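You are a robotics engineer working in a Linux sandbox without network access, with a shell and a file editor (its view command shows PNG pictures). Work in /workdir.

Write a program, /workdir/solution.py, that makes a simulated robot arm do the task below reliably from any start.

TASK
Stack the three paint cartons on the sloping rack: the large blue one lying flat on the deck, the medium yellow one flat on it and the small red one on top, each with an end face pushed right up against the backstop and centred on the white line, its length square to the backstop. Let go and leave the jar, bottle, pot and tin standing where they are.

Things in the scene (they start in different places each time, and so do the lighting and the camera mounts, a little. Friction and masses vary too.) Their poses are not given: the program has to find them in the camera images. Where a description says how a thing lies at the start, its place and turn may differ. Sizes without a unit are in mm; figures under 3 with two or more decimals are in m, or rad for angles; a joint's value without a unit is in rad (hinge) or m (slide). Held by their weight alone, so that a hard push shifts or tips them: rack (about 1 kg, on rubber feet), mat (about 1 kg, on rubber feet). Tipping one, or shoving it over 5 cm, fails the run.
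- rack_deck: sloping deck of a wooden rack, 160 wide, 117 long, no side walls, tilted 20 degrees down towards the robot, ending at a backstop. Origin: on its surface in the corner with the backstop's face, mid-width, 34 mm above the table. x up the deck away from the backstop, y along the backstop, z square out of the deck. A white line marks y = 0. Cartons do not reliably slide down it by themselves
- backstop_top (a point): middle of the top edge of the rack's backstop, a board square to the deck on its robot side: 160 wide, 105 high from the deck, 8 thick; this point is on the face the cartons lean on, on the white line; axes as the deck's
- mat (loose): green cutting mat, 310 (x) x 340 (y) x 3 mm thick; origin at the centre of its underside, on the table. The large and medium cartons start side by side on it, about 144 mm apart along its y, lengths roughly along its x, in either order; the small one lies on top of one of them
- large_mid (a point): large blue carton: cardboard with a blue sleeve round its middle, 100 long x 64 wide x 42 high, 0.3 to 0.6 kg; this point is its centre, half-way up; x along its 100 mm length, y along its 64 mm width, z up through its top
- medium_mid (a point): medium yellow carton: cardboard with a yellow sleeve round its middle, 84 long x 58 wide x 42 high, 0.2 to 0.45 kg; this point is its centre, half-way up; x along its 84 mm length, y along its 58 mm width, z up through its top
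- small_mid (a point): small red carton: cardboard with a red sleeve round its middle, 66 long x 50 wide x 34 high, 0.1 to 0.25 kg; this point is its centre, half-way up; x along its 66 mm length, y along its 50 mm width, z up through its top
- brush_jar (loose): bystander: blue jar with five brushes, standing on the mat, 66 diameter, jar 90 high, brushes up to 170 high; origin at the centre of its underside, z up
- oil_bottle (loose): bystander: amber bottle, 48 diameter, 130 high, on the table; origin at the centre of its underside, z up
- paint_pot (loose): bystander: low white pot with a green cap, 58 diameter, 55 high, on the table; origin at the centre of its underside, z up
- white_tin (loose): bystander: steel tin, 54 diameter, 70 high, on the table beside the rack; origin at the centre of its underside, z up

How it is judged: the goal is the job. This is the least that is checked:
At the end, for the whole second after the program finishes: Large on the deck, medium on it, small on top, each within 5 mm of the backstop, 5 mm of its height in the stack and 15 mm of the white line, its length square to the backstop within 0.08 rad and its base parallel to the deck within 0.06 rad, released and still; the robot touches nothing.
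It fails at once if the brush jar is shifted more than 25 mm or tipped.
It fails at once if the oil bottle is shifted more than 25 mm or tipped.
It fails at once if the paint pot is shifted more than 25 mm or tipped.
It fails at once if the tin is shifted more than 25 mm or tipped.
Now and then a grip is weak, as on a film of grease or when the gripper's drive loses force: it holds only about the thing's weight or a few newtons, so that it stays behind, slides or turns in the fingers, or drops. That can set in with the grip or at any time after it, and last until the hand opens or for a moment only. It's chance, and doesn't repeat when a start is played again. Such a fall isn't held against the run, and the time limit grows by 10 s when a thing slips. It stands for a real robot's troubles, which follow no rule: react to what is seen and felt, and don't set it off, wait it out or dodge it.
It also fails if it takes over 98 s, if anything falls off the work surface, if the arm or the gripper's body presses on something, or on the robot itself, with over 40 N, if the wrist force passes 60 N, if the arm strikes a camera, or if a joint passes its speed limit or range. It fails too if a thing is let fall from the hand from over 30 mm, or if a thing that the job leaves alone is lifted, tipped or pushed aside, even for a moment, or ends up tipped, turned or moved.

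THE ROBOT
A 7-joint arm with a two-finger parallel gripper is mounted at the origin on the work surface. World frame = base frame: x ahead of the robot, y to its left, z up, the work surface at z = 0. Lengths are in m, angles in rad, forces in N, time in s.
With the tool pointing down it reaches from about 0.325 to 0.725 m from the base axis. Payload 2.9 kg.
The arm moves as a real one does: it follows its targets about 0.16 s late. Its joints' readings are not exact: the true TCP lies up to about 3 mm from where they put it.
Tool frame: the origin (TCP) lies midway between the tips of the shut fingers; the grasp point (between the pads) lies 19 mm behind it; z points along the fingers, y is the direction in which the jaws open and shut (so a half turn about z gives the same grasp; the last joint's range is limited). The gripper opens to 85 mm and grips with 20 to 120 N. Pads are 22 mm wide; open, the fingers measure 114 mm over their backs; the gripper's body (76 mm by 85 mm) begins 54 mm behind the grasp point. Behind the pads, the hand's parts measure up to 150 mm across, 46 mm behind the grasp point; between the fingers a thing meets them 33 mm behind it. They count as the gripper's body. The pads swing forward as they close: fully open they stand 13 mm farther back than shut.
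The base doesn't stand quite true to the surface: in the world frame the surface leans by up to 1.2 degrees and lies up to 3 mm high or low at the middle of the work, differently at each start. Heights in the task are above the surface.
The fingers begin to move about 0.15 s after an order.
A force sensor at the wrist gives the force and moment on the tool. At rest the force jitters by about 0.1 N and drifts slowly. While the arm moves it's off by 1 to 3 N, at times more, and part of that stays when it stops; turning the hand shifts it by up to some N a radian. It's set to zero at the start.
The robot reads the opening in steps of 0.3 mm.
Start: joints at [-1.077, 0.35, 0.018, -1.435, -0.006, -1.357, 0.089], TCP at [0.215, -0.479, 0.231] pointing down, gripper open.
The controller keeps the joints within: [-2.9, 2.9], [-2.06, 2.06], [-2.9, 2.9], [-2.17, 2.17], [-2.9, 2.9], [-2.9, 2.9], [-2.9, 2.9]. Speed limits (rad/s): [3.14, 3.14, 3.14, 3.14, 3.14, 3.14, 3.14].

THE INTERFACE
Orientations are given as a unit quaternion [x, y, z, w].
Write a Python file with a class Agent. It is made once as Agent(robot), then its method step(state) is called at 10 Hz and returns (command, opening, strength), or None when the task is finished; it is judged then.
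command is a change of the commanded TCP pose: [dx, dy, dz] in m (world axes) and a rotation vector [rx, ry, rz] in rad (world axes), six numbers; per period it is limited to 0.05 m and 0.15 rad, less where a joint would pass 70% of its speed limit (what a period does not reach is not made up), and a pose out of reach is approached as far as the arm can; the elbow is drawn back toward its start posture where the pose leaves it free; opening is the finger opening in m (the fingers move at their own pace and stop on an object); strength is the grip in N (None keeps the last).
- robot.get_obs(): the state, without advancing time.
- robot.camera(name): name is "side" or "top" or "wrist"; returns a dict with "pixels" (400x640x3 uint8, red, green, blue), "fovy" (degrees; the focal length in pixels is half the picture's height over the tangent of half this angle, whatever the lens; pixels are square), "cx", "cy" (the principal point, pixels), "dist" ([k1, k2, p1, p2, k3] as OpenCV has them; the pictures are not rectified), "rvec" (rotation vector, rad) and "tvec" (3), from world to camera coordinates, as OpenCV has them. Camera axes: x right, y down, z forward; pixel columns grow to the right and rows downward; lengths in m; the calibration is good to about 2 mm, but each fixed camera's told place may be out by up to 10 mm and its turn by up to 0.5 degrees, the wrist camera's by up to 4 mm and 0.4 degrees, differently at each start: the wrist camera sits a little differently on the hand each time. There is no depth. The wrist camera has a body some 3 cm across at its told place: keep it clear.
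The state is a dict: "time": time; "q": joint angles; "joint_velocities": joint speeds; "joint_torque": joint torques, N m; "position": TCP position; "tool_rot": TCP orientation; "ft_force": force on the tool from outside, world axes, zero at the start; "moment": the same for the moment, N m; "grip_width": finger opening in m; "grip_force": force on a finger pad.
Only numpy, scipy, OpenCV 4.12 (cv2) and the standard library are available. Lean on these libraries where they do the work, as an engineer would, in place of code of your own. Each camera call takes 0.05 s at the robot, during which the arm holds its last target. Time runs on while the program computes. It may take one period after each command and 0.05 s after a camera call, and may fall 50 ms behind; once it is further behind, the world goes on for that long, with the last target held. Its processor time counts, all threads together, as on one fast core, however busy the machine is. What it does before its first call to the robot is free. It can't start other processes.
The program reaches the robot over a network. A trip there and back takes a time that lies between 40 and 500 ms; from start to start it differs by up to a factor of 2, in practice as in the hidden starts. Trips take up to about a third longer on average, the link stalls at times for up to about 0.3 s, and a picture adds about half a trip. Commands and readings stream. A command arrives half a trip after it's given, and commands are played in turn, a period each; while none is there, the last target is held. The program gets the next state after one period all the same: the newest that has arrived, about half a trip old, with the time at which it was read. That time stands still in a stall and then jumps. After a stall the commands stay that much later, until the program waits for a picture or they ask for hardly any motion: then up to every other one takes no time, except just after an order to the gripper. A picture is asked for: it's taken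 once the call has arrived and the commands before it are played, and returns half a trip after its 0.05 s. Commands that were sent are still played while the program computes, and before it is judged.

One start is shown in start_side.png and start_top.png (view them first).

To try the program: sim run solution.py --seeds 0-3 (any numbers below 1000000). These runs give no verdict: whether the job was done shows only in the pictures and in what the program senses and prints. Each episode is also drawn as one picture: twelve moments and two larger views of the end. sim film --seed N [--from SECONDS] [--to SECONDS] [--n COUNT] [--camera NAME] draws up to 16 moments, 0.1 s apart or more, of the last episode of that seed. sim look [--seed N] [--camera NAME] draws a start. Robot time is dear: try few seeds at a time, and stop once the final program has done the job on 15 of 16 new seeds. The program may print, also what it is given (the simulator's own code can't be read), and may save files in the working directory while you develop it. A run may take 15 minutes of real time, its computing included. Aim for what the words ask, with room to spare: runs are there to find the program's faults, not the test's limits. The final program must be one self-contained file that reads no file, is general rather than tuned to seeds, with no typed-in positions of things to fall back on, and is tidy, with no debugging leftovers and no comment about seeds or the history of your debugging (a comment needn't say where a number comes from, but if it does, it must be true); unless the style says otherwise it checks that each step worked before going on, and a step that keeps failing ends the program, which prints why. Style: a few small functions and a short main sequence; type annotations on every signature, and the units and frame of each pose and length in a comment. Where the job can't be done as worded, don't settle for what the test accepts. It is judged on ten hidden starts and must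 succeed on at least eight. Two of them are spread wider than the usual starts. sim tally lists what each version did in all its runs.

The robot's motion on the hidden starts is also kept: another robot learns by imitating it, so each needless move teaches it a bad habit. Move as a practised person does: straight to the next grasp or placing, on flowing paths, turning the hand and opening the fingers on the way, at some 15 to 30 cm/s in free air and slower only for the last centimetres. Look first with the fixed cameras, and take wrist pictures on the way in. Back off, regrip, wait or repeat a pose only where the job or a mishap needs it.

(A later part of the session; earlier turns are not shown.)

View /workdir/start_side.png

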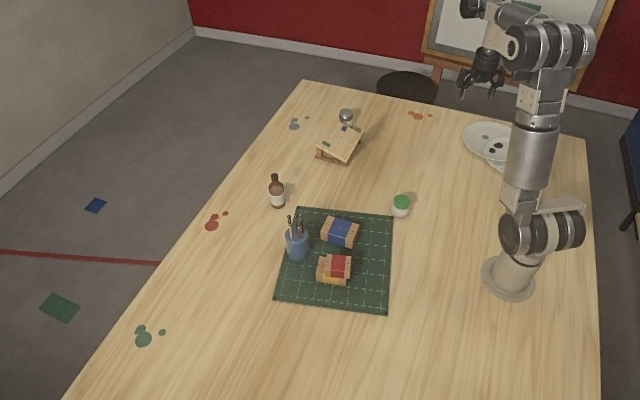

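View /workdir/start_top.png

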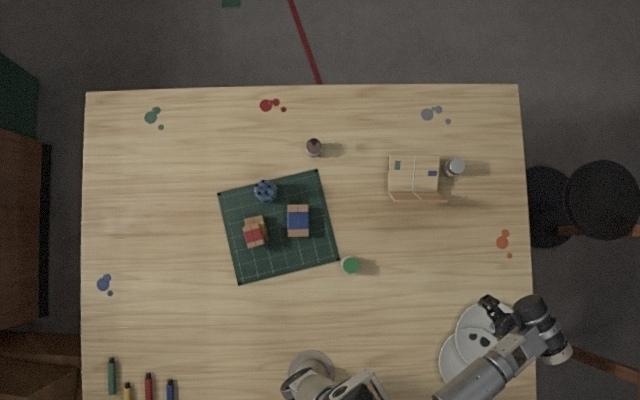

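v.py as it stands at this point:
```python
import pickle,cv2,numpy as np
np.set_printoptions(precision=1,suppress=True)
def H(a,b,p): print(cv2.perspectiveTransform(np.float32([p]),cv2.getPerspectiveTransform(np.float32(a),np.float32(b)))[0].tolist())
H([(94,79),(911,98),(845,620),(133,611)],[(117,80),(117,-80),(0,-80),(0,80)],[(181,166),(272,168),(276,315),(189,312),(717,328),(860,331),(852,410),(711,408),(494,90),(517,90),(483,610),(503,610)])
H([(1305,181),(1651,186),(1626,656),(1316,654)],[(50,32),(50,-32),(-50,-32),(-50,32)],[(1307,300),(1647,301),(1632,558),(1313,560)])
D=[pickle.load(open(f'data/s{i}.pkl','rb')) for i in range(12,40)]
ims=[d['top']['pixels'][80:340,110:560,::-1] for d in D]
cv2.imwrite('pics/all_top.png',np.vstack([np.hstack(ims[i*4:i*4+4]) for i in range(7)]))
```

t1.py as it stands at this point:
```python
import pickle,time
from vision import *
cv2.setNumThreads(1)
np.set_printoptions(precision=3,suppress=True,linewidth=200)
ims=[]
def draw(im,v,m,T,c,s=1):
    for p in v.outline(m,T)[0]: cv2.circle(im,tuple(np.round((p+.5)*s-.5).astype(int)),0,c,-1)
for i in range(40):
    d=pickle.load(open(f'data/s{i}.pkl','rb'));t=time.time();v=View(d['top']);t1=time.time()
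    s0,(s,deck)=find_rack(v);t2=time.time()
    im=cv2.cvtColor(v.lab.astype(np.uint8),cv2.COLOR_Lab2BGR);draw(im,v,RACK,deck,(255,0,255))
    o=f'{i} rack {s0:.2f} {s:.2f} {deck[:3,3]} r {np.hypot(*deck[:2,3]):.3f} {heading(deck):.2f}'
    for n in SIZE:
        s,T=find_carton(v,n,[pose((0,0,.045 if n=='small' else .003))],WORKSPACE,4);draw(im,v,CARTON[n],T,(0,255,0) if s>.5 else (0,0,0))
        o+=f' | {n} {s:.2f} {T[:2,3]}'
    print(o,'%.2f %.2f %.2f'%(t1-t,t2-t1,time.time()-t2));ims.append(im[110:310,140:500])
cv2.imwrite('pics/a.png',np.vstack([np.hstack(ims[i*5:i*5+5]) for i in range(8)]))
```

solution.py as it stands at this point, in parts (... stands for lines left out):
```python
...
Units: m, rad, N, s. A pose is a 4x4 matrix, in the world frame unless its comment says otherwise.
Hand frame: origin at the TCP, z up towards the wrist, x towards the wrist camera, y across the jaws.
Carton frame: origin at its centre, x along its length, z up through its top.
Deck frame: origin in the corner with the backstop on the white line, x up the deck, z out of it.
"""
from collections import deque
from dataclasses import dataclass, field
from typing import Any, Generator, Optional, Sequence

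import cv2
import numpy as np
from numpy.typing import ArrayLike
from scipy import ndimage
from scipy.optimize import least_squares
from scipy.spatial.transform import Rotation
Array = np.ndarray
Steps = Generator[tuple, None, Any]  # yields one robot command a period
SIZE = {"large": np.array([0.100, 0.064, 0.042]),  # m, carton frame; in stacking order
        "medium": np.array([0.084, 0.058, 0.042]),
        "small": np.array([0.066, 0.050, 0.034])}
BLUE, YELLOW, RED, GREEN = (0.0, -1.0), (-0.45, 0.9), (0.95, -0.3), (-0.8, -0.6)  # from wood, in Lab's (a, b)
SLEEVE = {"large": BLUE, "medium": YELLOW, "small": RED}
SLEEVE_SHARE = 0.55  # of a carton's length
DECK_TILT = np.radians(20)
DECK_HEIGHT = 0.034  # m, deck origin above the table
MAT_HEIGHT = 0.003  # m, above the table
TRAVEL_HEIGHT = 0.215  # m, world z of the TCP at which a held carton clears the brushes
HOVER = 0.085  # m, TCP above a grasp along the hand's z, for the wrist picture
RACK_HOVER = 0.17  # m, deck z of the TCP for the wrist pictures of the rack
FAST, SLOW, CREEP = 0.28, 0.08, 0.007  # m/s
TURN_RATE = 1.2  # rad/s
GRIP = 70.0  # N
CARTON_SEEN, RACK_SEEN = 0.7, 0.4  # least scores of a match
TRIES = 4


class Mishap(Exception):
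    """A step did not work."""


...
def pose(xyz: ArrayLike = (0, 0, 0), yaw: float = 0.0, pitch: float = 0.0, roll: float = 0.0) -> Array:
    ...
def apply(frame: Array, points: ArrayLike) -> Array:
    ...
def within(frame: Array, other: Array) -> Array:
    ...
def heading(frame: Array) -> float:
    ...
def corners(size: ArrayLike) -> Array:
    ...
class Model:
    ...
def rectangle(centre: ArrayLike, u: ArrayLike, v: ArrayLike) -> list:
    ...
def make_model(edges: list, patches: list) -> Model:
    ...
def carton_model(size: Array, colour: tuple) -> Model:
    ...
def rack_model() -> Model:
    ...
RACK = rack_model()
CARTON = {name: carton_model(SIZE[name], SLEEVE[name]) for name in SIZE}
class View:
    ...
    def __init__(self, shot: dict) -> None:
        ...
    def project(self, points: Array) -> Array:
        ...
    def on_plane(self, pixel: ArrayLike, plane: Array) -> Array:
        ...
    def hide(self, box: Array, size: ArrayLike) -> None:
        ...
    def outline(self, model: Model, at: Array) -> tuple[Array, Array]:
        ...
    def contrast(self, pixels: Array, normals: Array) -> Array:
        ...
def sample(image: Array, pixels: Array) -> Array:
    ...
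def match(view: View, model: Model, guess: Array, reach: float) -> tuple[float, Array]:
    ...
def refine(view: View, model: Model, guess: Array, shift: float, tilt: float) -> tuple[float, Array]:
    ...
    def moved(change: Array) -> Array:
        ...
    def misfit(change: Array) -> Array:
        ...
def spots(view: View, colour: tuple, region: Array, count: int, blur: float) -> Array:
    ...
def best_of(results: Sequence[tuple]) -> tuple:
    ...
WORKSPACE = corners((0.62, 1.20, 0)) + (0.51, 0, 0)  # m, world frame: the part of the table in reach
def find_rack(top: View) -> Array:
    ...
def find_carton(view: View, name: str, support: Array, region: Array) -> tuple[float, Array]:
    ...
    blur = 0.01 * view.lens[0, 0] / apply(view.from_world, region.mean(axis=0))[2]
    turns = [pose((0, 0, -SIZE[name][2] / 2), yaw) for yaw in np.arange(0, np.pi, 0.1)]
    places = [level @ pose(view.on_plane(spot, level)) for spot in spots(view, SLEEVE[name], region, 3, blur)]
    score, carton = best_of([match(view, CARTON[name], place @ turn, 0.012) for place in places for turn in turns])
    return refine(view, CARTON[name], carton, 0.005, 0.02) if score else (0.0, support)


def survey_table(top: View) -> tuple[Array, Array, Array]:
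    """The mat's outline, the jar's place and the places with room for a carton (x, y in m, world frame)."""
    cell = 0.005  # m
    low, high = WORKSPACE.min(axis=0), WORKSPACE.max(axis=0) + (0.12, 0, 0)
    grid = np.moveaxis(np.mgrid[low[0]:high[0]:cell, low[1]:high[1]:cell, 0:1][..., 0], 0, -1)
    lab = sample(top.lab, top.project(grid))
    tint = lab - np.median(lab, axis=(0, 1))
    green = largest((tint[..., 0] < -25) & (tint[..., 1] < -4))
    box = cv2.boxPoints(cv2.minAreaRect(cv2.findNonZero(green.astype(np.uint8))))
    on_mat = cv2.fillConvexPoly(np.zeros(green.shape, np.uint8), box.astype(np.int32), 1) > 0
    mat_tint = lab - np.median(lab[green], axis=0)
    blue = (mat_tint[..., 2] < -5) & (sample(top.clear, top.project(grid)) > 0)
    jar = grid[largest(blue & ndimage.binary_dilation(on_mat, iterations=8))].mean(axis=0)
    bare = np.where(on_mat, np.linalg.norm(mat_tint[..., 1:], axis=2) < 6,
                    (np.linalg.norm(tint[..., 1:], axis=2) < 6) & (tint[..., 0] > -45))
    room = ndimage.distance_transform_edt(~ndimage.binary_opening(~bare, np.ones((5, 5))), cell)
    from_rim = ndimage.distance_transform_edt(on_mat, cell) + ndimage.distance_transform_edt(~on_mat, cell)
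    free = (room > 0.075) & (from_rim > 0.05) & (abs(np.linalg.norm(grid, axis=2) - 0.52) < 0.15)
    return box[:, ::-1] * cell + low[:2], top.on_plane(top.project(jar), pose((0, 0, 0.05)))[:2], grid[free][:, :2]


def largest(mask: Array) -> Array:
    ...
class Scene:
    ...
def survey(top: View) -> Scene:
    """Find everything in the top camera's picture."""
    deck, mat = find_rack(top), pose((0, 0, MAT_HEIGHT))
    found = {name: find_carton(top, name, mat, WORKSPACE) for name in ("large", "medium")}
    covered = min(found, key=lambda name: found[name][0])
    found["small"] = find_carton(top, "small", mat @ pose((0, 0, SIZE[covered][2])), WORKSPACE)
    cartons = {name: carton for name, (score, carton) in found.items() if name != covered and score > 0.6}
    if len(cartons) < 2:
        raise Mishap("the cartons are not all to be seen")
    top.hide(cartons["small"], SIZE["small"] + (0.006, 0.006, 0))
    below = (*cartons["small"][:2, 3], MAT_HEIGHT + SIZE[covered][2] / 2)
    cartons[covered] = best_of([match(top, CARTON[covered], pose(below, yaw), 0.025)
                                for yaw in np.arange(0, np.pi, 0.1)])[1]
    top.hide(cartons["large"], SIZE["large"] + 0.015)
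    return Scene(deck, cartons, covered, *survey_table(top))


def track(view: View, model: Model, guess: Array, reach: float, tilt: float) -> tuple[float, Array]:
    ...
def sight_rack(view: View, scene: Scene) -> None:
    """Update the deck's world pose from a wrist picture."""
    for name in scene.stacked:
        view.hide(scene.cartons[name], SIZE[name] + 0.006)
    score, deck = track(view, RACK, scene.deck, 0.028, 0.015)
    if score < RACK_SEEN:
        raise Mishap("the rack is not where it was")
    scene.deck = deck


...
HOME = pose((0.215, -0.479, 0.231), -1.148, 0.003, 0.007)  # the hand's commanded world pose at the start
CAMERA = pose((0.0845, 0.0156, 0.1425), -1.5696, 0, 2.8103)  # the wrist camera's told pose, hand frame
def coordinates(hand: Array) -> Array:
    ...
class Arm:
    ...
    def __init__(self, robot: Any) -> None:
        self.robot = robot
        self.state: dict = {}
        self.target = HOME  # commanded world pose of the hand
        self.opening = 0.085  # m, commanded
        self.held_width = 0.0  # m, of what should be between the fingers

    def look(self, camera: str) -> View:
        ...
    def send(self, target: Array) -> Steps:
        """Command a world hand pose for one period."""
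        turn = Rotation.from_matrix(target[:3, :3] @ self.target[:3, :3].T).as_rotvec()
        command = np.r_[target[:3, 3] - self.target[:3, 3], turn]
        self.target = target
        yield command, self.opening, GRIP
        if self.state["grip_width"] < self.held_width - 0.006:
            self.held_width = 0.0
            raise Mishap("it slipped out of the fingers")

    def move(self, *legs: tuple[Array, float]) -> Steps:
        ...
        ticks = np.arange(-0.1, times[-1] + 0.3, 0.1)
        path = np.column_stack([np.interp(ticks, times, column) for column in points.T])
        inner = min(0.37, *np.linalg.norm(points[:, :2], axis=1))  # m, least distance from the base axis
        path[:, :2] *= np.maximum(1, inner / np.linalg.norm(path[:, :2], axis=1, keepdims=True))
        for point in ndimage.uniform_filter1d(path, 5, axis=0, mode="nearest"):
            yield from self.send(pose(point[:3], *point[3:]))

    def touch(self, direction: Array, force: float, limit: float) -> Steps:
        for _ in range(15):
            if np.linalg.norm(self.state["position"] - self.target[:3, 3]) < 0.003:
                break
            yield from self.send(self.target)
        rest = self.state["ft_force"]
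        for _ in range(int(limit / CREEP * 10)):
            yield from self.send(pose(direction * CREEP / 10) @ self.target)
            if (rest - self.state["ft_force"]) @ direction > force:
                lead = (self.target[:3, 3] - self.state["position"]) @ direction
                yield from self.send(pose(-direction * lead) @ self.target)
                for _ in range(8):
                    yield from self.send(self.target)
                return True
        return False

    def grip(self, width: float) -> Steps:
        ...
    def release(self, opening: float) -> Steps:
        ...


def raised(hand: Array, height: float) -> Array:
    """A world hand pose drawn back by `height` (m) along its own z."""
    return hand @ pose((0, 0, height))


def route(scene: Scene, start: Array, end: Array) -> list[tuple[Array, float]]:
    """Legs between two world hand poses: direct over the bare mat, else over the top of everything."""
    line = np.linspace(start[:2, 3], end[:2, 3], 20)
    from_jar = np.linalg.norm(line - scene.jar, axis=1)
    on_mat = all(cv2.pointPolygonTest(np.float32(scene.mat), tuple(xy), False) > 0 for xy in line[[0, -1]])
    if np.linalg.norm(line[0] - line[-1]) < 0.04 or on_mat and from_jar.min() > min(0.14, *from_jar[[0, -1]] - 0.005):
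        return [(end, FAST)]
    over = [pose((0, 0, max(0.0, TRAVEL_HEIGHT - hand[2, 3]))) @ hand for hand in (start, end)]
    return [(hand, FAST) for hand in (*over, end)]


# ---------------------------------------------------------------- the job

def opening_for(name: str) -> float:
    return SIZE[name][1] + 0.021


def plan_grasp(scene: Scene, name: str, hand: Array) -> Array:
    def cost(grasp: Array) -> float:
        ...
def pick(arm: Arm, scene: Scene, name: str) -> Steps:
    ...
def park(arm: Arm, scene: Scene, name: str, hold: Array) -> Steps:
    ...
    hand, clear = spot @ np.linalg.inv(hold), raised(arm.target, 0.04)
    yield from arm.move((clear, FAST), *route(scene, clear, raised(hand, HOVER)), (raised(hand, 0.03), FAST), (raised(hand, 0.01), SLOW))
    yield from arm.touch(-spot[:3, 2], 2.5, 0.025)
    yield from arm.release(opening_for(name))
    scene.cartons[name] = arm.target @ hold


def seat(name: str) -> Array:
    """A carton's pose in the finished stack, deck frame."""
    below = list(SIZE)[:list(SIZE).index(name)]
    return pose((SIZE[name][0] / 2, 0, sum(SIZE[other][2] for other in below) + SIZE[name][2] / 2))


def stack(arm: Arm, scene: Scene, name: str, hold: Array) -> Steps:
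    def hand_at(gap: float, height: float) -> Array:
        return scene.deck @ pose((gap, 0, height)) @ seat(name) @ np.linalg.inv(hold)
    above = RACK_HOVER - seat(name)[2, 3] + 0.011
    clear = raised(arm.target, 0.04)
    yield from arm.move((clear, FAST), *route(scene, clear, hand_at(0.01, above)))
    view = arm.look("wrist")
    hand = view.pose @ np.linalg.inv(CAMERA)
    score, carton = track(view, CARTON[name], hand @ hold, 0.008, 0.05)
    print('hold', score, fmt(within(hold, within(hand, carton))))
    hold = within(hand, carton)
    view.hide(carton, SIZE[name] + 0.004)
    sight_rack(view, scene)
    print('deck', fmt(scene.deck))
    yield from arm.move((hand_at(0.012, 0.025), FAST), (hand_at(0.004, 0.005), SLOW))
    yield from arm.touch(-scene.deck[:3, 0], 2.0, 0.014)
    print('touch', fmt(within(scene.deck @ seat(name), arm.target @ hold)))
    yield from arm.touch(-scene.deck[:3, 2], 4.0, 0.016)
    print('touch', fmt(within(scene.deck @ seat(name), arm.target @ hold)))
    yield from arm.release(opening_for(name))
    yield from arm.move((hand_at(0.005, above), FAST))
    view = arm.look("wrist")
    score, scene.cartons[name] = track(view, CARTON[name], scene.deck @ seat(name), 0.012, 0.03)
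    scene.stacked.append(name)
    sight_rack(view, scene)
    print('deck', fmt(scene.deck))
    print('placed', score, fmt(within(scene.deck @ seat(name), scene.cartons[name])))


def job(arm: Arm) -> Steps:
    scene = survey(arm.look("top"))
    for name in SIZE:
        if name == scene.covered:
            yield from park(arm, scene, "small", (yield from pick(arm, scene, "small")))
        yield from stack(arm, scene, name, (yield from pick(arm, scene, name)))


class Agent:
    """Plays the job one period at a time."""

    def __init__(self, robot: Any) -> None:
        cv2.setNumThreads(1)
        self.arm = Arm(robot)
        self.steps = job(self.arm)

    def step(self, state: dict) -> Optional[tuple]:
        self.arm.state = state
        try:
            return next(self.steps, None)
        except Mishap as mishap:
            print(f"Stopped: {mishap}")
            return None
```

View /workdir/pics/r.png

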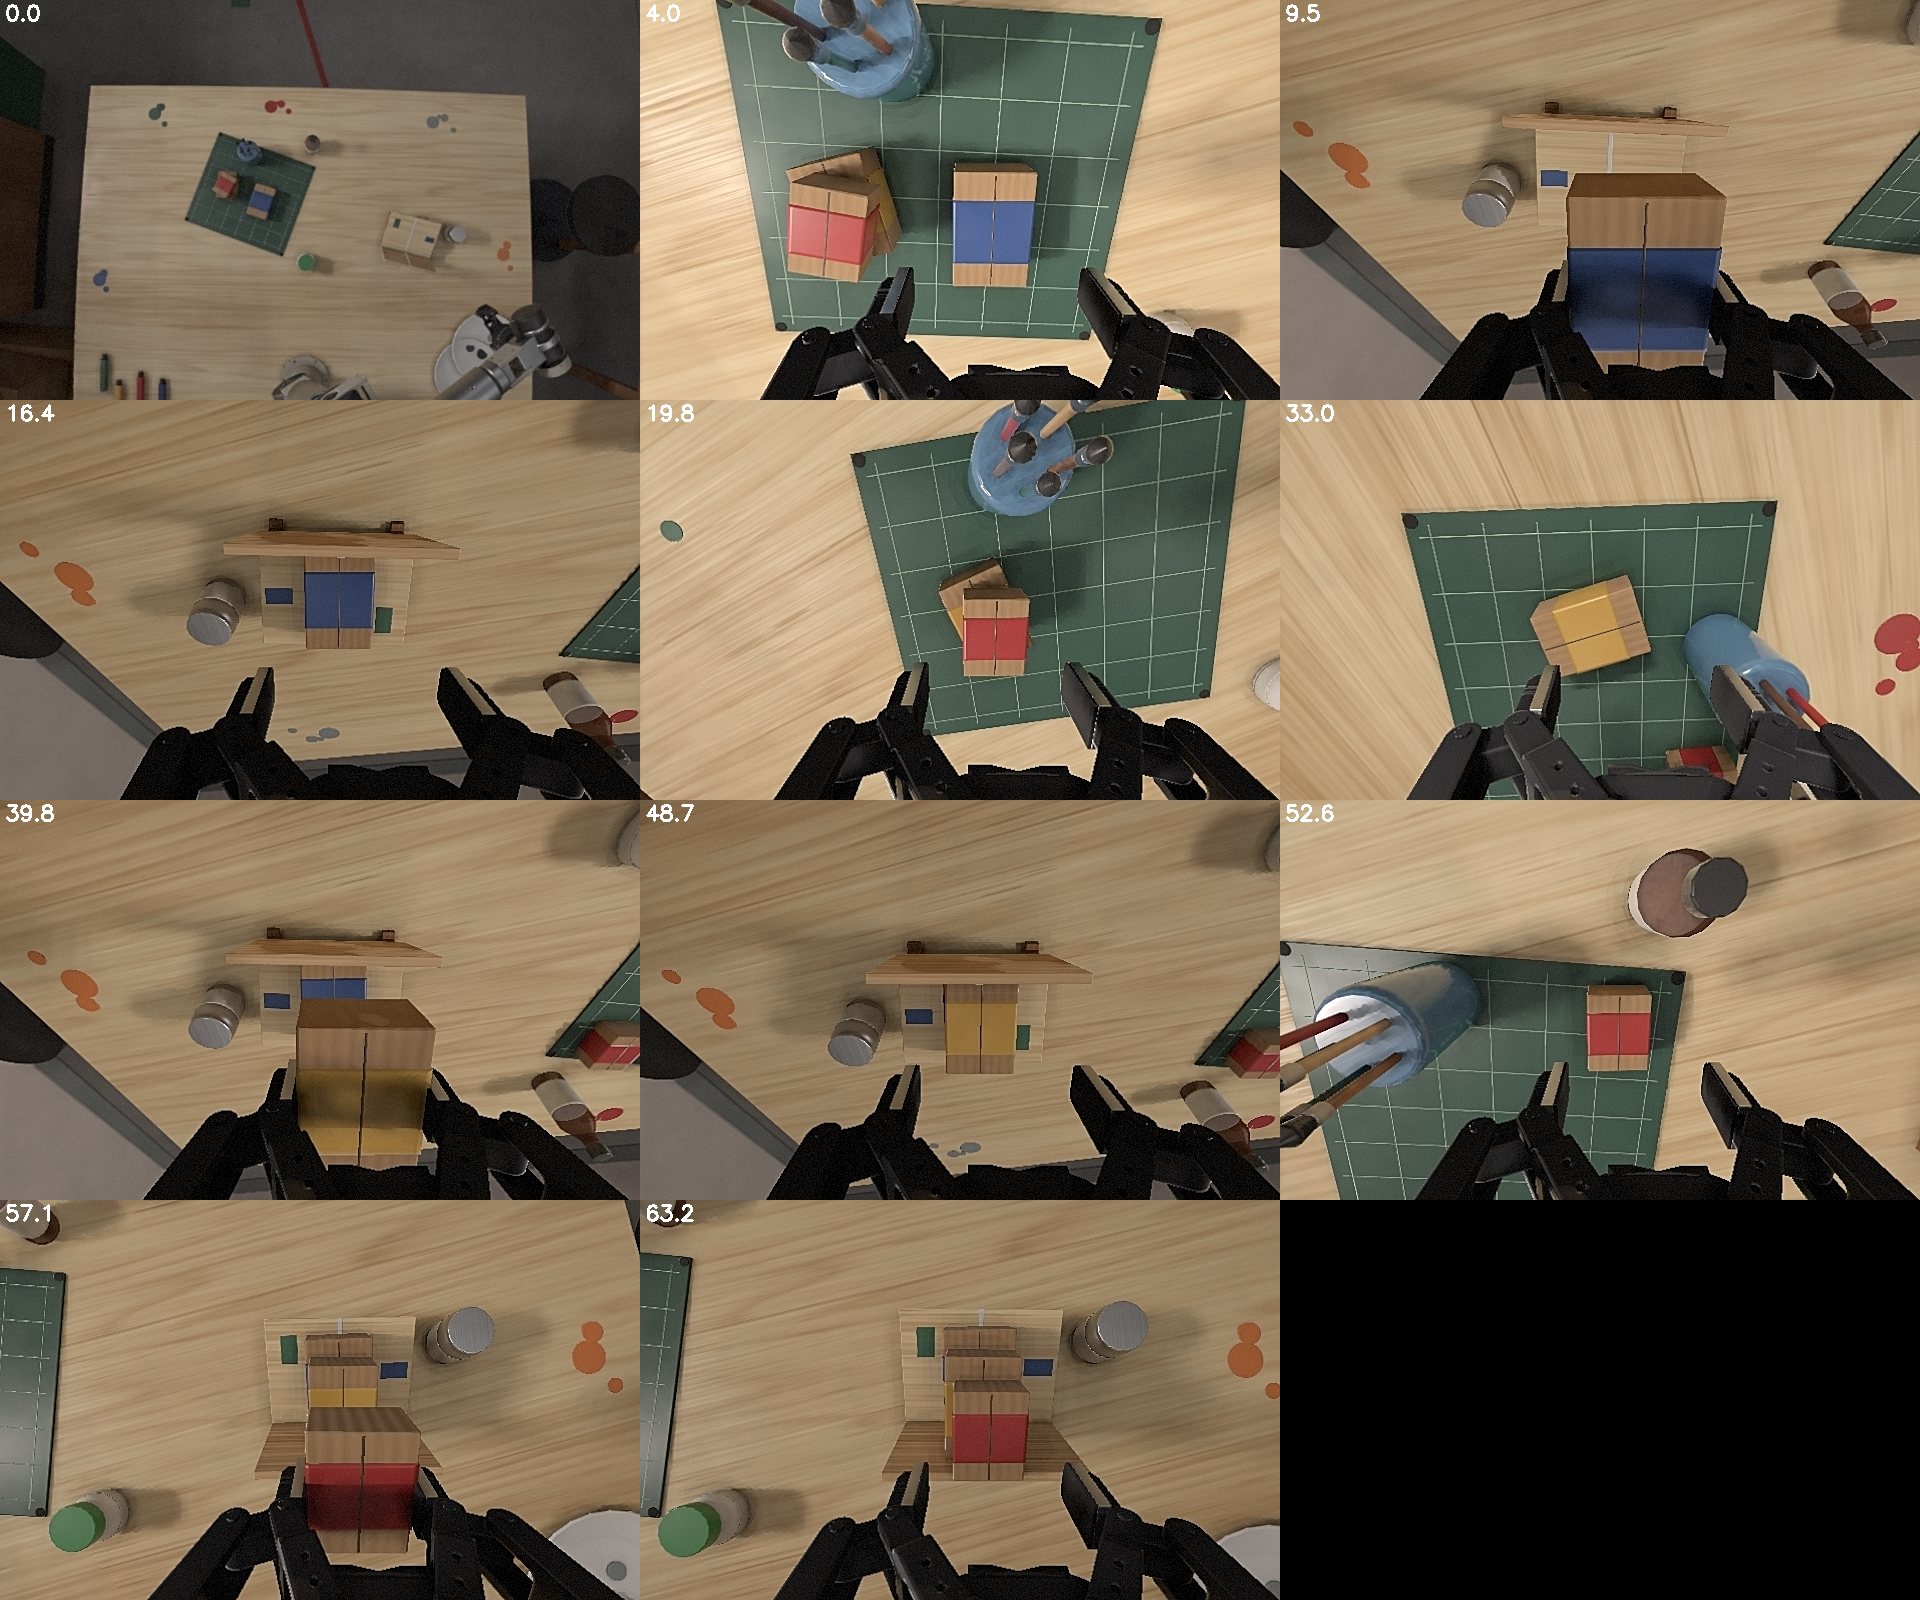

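```bash
cd /workdir; python3 - <<'E'
s=open('solution.py').read()
a=s.index('    def touch(');b=s.index('    def grip(')
s=s[:a]+'''    def touch(self, direction: Array, gap: float, force: float) -> Steps:
        """Creep along a world direction until the contact expected in about `gap` (m) pushes back `force` (N)."""
        start, rest = self.target[:3, 3], np.median(self.forces, axis=0)
        for _ in range(50):
            lead = (self.target[:3, 3] - self.state["position"]) @ direction  # m, command ahead of the reading
            beyond = (self.state["position"] - start) @ direction - gap  # m, past the expected contact
            if (rest - self.state["ft_force"]) @ direction > (force if beyond > -0.003 else 2 * force):
                yield from self.send(pose(direction * (0.0005 - lead)) @ self.target)
                return True
            if beyond > 0.01:
                break
            yield from self.send(pose(direction * np.clip(0.0055 - lead, 0, CREEP / 10)) @ self.target)
        return False

'''+s[b:]
s=s.replace("0.28, 0.08, 0.007","0.28, 0.08, 0.012")
s=s.replace('''        self.held_width = 0.0  # m, of what should be between the fingers
''','''        self.held_width = 0.0  # m, of what should be between the fingers
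        self.forces: deque = deque(maxlen=5)  # N, world axes: the latest wrist readings
''')
s=s.replace('''        yield command, self.opening, GRIP
''','''        yield command, self.opening, GRIP
        self.forces.append(self.state["ft_force"])
''')
a=s.index('    top.hide(cartons["small"]');b=s.index('    top.hide(cartons["large"]')
s=s[:a]+'''    cartons[covered] = find_covered(top, covered, cartons["small"])
'''+s[b:]
s=s.replace('''def survey_table(''','''def find_covered(view: View, name: str, small: Array) -> Array:
    """Rough world pose of the carton under the small one, whose world pose is given."""
    view.hide(small, SIZE["small"] + (0.004, 0.004, 0))
    below = small @ pose((0, 0, -(SIZE["small"][2] + SIZE[name][2]) / 2))
    outline = Model(CARTON[name].points, CARTON[name].tangents, [])
    return best_of([match(view, outline, below @ pose(yaw=yaw), 0.018) for yaw in np.arange(0, np.pi, 0.08)])[1]


def survey_table(''')
a=s.index('def opening_for');b=s.index('class Agent')
s=s[:a]+'''def seat(name: str) -> Array:
    """A carton's pose in the finished stack, deck frame."""
    below = list(SIZE)[:list(SIZE).index(name)]
    return pose((SIZE[name][0] / 2, 0, sum(SIZE[other][2] for other in below) + SIZE[name][2] / 2))


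def plan_grasp(scene: Scene, name: str, hand: Array) -> tuple[Array, Array]:
    """World pose of the grasp that is handiest from the world pose `hand`, and the carton's pose in that hand."""
    lean = np.clip((0.445 - np.linalg.norm(scene.deck[:2, 3])) / 0.3, 0, 0.25)  # rad, elbow room at a near rack
    choices = []
    for turn in (0, np.pi):
        for along, pitch, awkward in ((0.002, lean, 0), (0.007, lean - 0.15, 1)):
            grip = pose((along, 0, 0.031 - 0.06 + SIZE[name][2] / 2), 0, pitch)  # the hand, carton frame
            grasp = scene.cartons[name] @ pose(yaw=turn) @ grip
            yaw, camera = coordinates(grasp)[3], (grasp @ CAMERA)[:3, 3]
            crowding = max(0, 0.06 - np.linalg.norm(camera[:2] - scene.jar)) * (camera[2] < 0.19)  # m
            overwound = abs(yaw - np.arctan2(grasp[1, 3], grasp[0, 3])) > 2.75
            turning = abs(yaw - heading(scene.deck)) + abs(yaw - coordinates(hand)[3])
            choices.append((-turning - awkward - 800 * crowding - 100 * overwound, grasp, np.linalg.inv(grip)))
    return best_of(choices)[1:]


def pick(arm: Arm, scene: Scene, name: str) -> Steps:
    """Take hold of a carton, with a look on the way in; returns its pose in the hand frame."""
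    size, guess = SIZE[name], scene.cartons[name]
    arm.opening = size[1] + PLAY
    yield from arm.move(*route(scene, arm.target, raised(plan_grasp(scene, name, arm.target)[0], HOVER)))
    view = arm.look("wrist")
    score, carton = find_carton(view, name, raised(guess, -size[2] / 2), apply(guess, corners(0.06)))
    print('%.1f' % arm.state['time'], name, 'score %.2f' % score, fmt(within(guess, carton)))  # DBG
    if score < CARTON_SEEN:
        raise Mishap("it is not where it was")
    scene.cartons[name] = carton
    if name == "small" and scene.covered:
        scene.cartons[scene.covered] = find_covered(view, scene.covered, carton)
    grasp, hold = plan_grasp(scene, name, arm.target)
    print('  cam-jar %.3f' % np.linalg.norm((grasp @ CAMERA)[:2, 3] - scene.jar), fmt(grasp))  # DBG
    yield from arm.move((raised(grasp, 0.065), FAST), (raised(grasp, 0.025), FAST), (grasp, SLOW))
    yield from arm.grip(size[1])
    return hold


def park(arm: Arm, scene: Scene, name: str, hold: Array) -> Steps:
    """Set the held carton (pose `hold`, hand frame) down at a free place nearby, turned as the rack is."""
    def distance(xy: Array) -> Array:
        return np.linalg.norm(scene.free - xy, axis=1)

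    crowded = (distance(scene.jar) < 0.16) | (distance(scene.deck[:2, 3]) < 0.22)
    for other in set(SIZE) - {name}:
        crowded |= distance(scene.cartons[other][:2, 3]) < 0.11
    xy = scene.free[np.argmin(distance(arm.target[:2, 3]) + 0.5 * distance(scene.deck[:2, 3]) + 10 * crowded)]
    hand = pose((*xy, MAT_HEIGHT + SIZE[name][2] / 2), heading(scene.deck)) @ np.linalg.inv(hold)
    high, near, low = (pose((0, 0, height)) @ hand for height in (HOVER, 0.025, 0.005))
    yield from arm.move(*route(scene, arm.target, high), (near, FAST), (low, SLOW))
    if not (yield from arm.touch(np.array([0, 0, -1]), 0.008, 2.0)):
        raise Mishap("the table was not felt")
    yield from arm.release(SIZE[name][1] + PLAY)
    scene.cartons[name] = arm.target @ hold


def stack(arm: Arm, scene: Scene, name: str, hold: Array) -> Steps:
    """Put the held carton (pose `hold`, hand frame) on its seat, against the backstop, and check it."""
    def hand_at(gap: float, height: float) -> Array:
        """World hand pose with the carton off its seat by `gap` and `height` (m, deck x and z)."""
        return scene.deck @ pose((gap, 0, height)) @ seat(name) @ np.linalg.inv(hold)

    above = RACK_HOVER - seat(name)[2, 3]
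    yield from arm.move(*route(scene, arm.target, hand_at(0.008, above)))
    view = arm.look("wrist")
    hand = view.pose @ np.linalg.inv(CAMERA)
    score, carton = track(view, CARTON[name], hand @ hold, 0.008, 0.05)
    print('%.1f' % arm.state['time'], '  hold %.2f' % score, fmt(within(hold, within(hand, carton))))  # DBG
    hold = within(hand, carton)
    view.hide(carton, SIZE[name] + 0.004)
    sight_rack(view, scene)
    yield from arm.move((hand_at(0.012, 0.03), 0.7 * FAST), (hand_at(0.005, 0.005), SLOW))
    a = yield from arm.touch(-scene.deck[:3, 0], 0.005, 2.0)
    b = yield from arm.touch(-scene.deck[:3, 2], 0.005, 3.5)
    print('%.1f' % arm.state['time'], '  touch', a, b, fmt(within(scene.deck @ seat(name), arm.target @ hold))[:3])  # DBG
    yield from arm.release(SIZE[name][1] + PLAY)
    yield from arm.move((hand_at(0.005, above), FAST))
    view = arm.look("wrist")
    score, scene.cartons[name] = track(view, CARTON[name], scene.deck @ seat(name), 0.012, 0.03)
    view.hide(scene.cartons[name], SIZE[name] + 0.004)
    sight_rack(view, scene)
    error = within(scene.deck @ seat(name), scene.cartons[name])
    print('  PLACED %.2f' % score, fmt(error))  # DBG
    if score < 0.6 or (abs(error[:3, 3]) > (0.004, 0.01, 0.008)).any() or abs(heading(error)) > 0.06:
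        raise Mishap("it is not seated squarely against the backstop")


def search(arm: Arm, scene: Scene, name: str) -> Steps:
    """Find a carton again, looking down from above the place where things went wrong."""
    lookout = pose((*arm.state["position"][:2], TRAVEL_HEIGHT), heading(arm.target))
    arm.opening = SIZE[name][1] + PLAY
    yield from arm.move(*route(scene, arm.target, lookout))
    supports = [pose((0, 0, MAT_HEIGHT)), pose((0, 0, 0.045)), raised(scene.deck @ seat(name), -SIZE[name][2] / 2)]
    for camera, region in (("wrist", corners((0.4, 0.4, 0)) + (*lookout[:2, 3], 0)), ("top", WORKSPACE), ("side", WORKSPACE)):
        view = arm.look(camera)
        score, carton = best_of([find_carton(view, name, support, region) for support in supports])
        print('  search', camera, score, fmt(carton))  # DBG
        if score > CARTON_SEEN:
            scene.cartons[name] = carton
            return
    raise Mishap(f"the {name} carton is not to be seen")


def transfer(arm: Arm, scene: Scene, name: str, put: Callable[[Arm, Scene, str, Array], Steps]) -> Steps:
    """Pick a carton and put it down, starting afresh after a mishap."""
    for _ in range(TRIES):
        try:
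            hold = yield from pick(arm, scene, name)
            return (yield from put(arm, scene, name, hold))
        except Mishap as mishap:
            print(f"{arm.state['time']:.1f} s, {name} carton: {mishap}")
            if arm.held_width:
                raise
            yield from search(arm, scene, name)
    raise Mishap(f"{TRIES} tries with the {name} carton failed")


def job(arm: Arm) -> Steps:
    """Stack the cartons in order, setting the small one aside when it is in the way."""
    scene = survey(arm.look("top"))
    for name in SIZE:
        if name == scene.covered:
            yield from transfer(arm, scene, "small", park)
            scene.covered = ""
        yield from transfer(arm, scene, name, stack)
        scene.stacked.append(name)


'''+s[b:]
s=s.replace("Any, Generator","Any, Callable, Generator").replace("RACK_HOVER = 0.17  # m, deck z of the TCP for","RACK_HOVER = 0.18  # m, deck z of a held carton for")
s=s.replace("GRIP = 70.0  # N\n","GRIP = 70.0  # N\nPLAY = 0.021  # m, opening of the fingers beyond a carton's width\n")
s=s.replace("    scene.deck = deck\n","    print('  deck %.2f' % score, fmt(deck))  # DBG\n    scene.deck = deck\n")
a=s.index('def route');b=s.index('# ---------------------------------------------------------------- the job')
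s=s[:a]+'''def route(scene: Scene, start: Array, end: Array) -> list[tuple[Array, float]]:
    """Legs between two world hand poses: a low hop over the bare mat, else over the top of everything."""
    line = np.linspace(start[:2, 3], end[:2, 3], 20)
    from_jar = np.linalg.norm(line - scene.jar, axis=1)
    past_jar = from_jar.min() < min(0.14, *from_jar[[0, -1]] - 0.005)
    on_mat = all(cv2.pointPolygonTest(np.float32(scene.mat), tuple(xy), False) > 0 for xy in line[[0, -1]])
    low = np.linalg.norm(line[0] - line[-1]) < 0.04 or (on_mat and not past_jar)
    height = HOP_HEIGHT if low else TRAVEL_HEIGHT
    over = [raised(hand, max(0.0, height - hand[2, 3]) / hand[2, 2]) for hand in (start, end)]
    return [(hand, FAST) for hand in (*over, end)]


'''+s[b:]
s=s.replace("HOVER = 0.085","HOP_HEIGHT = 0.11  # m, world z of the TCP at which it clears the other cartons\nHOVER = 0.085",1)
open('solution.py','w').write(s)
E
cat > t3.py <<'E'
import pickle,time
exec(open('solution.py').read()+open('tail.py').read())
cv2.setNumThreads(1)
ims=[]
for i in range(40):
    d=pickle.load(open(f'data/s{i}.pkl','rb'));t=time.time();v=View(d['top'])
    sc=survey(v);t=time.time()-t
    im=cv2.cvtColor(v.lab.astype(np.uint8),cv2.COLOR_Lab2BGR)
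    P=lambda xy,z=0:np.round(v.project(np.c_[xy,np.full(len(xy),z)])).astype(int)
    for p in P(sc.free)[::3]: cv2.circle(im,tuple(p),0,(255,255,0))
    cv2.polylines(im,[P(sc.mat)],True,(0,0,255));cv2.circle(im,tuple(P([sc.jar],.09)[0]),11,(0,255,255))
    for n in SIZE:
        for p in v.outline(CARTON[n],sc.cartons[n])[0]: cv2.circle(im,tuple(np.round(p).astype(int)),0,(0,255,0))
    o=[]
    for n in SIZE:
        g=plan_grasp(sc,n,HOME if n=='large' else sc.deck)[0];o.append([1e3*np.linalg.norm(g[:2,3]-sc.jar),1e3*np.linalg.norm((g@CAMERA)[:2,3]-sc.jar),*fmt(g)[3:5]])
    print(i,'%.2f'%t,sc.covered,*np.round(o).astype(int));ims.append(im[110:310,140:500])
cv2.imwrite('pics/a.png',np.vstack([np.hstack(ims[i*5:i*5+5]) for i in range(8)]))
E
OMP_NUM_THREADS=1 python3 t3.py
```

View /workdir/pics/a.png

```text
0 0.45 large [ 141  169 -100    0] [141 155   7   0] [129  44  -3   0]
1 0.34 large [117 157  36   0] [117  59  17  -9] [127  42 -55   0]
2 0.33 medium [158  87 -17   0] [110 163  67   0] [122  43 -29   0]
3 0.32 medium [ 156  226 -103    0] [148 111  20   0] [135 105  21   0]
4 0.33 medium [136 123 -37   0] [137  92 -99   0] [128  88 -20   0]
5 0.34 large [108  63 -12  -9] [158 101 -21   0] [125  66  -7   0]
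6 0.33 medium [139  59  14   0] [166 123 -86   0] [159 135  11   0]
7 0.33 large [118 123 -80   0] [187 263 -94   0] [130  57   9   0]
8 0.33 large [145  81 -77   0] [197 130  21   0] [145 141  16   0]
9 0.29 medium [124  61  30  -8] [131  73   3  -9] [122  39  -2   0]
10 0.22 medium [122 169 -72   0] [134 103 -85   0] [146  80  -6   0]
11 0.22 medium [178 199 -65   0] [139 145  47   0] [135 132  34   0]
12 0.23 large [140 121 -77   0] [270 313 -92   0] [127  75  11   0]
13 0.22 large [ 114  135 -123    0] [202 150 -46   0] [131  48 -34   0]
14 0.23 medium [161 115  32   0] [158 202  38   0] [141  71 -49   0]
15 0.22 medium [174 138 -48   0] [128 108 -98   0] [147  84 -14   0]
16 0.23 large [143  81 -69   0] [211 216  79   0] [144 131  19   0]
17 0.22 large [ 142  135 -103    0] [116  59   5  -9] [128  50 -24   0]
18 0.21 large [ 133  118 -117    0] [131  91  56   0] [123  76 -24   0]
19 0.22 medium [124  97   1   0] [139 169  60   0] [128  44 -22   0]
20 0.22 large [162 126 -73   0] [178 212 -55   0] [145  91  15   0]
21 0.22 large [132 109  -3   0] [212 153 -59   0] [148  96 -21   0]
22 0.22 medium [115  61  29  -9] [159 105 -55   0] [167 124  34   0]
23 0.22 medium [ 204  273 -117    0] [152 183  61   0] [137  55 -26   0]
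24 0.21 large [ 129  107 -105    0] [218 198  50   0] [128  84 -16   0]
25 0.22 large [144  76 -10   0] [134  70  30  -9] [133  66 -10   0]
26 0.24 large [ 106  131 -111    0] [194 232 -87   0] [121  40 -41   0]
27 0.23 large [162  89 -78   0] [204 119   2   0] [176 161  10   0]
28 0.23 medium [185 211 -74   0] [130  80 -63   0] [129 103  21   0]
29 0.22 medium [137 194 -66   0] [149  98 -45   0] [135 126  53   0]
30 0.26 large [118 135 -86   0] [226 265 -80   0] [129  49   2   0]
31 0.43 medium [156 122 -28   0] [147  90 -89   0] [134 111  -1   0]
32 0.39 large [176 126 -85   0] [172 142  50   0] [173 148   8   0]
33 0.38 large [114  55   1  -9] [188 185 -17   0] [128  53   7   0]
34 0.35 large [ 114  125 -101    0] [163  83  33   0] [129  44 -22   0]
35 0.22 large [135 127  15   0] [208 122  -6   0] [143 120  11   0]
36 0.22 large [174  96 -41   0] [191 141  62   0] [170 171  47   0]
37 0.24 large [147 214  57   0] [217 141 -48   0] [138  98 -34   0]
38 0.37 medium [117  53  17  -9] [142  82 -87   0] [129 115   2   0]
39 0.33 medium [140  77  33   0] [150  74 -51   0] [153 151  33   0]
```

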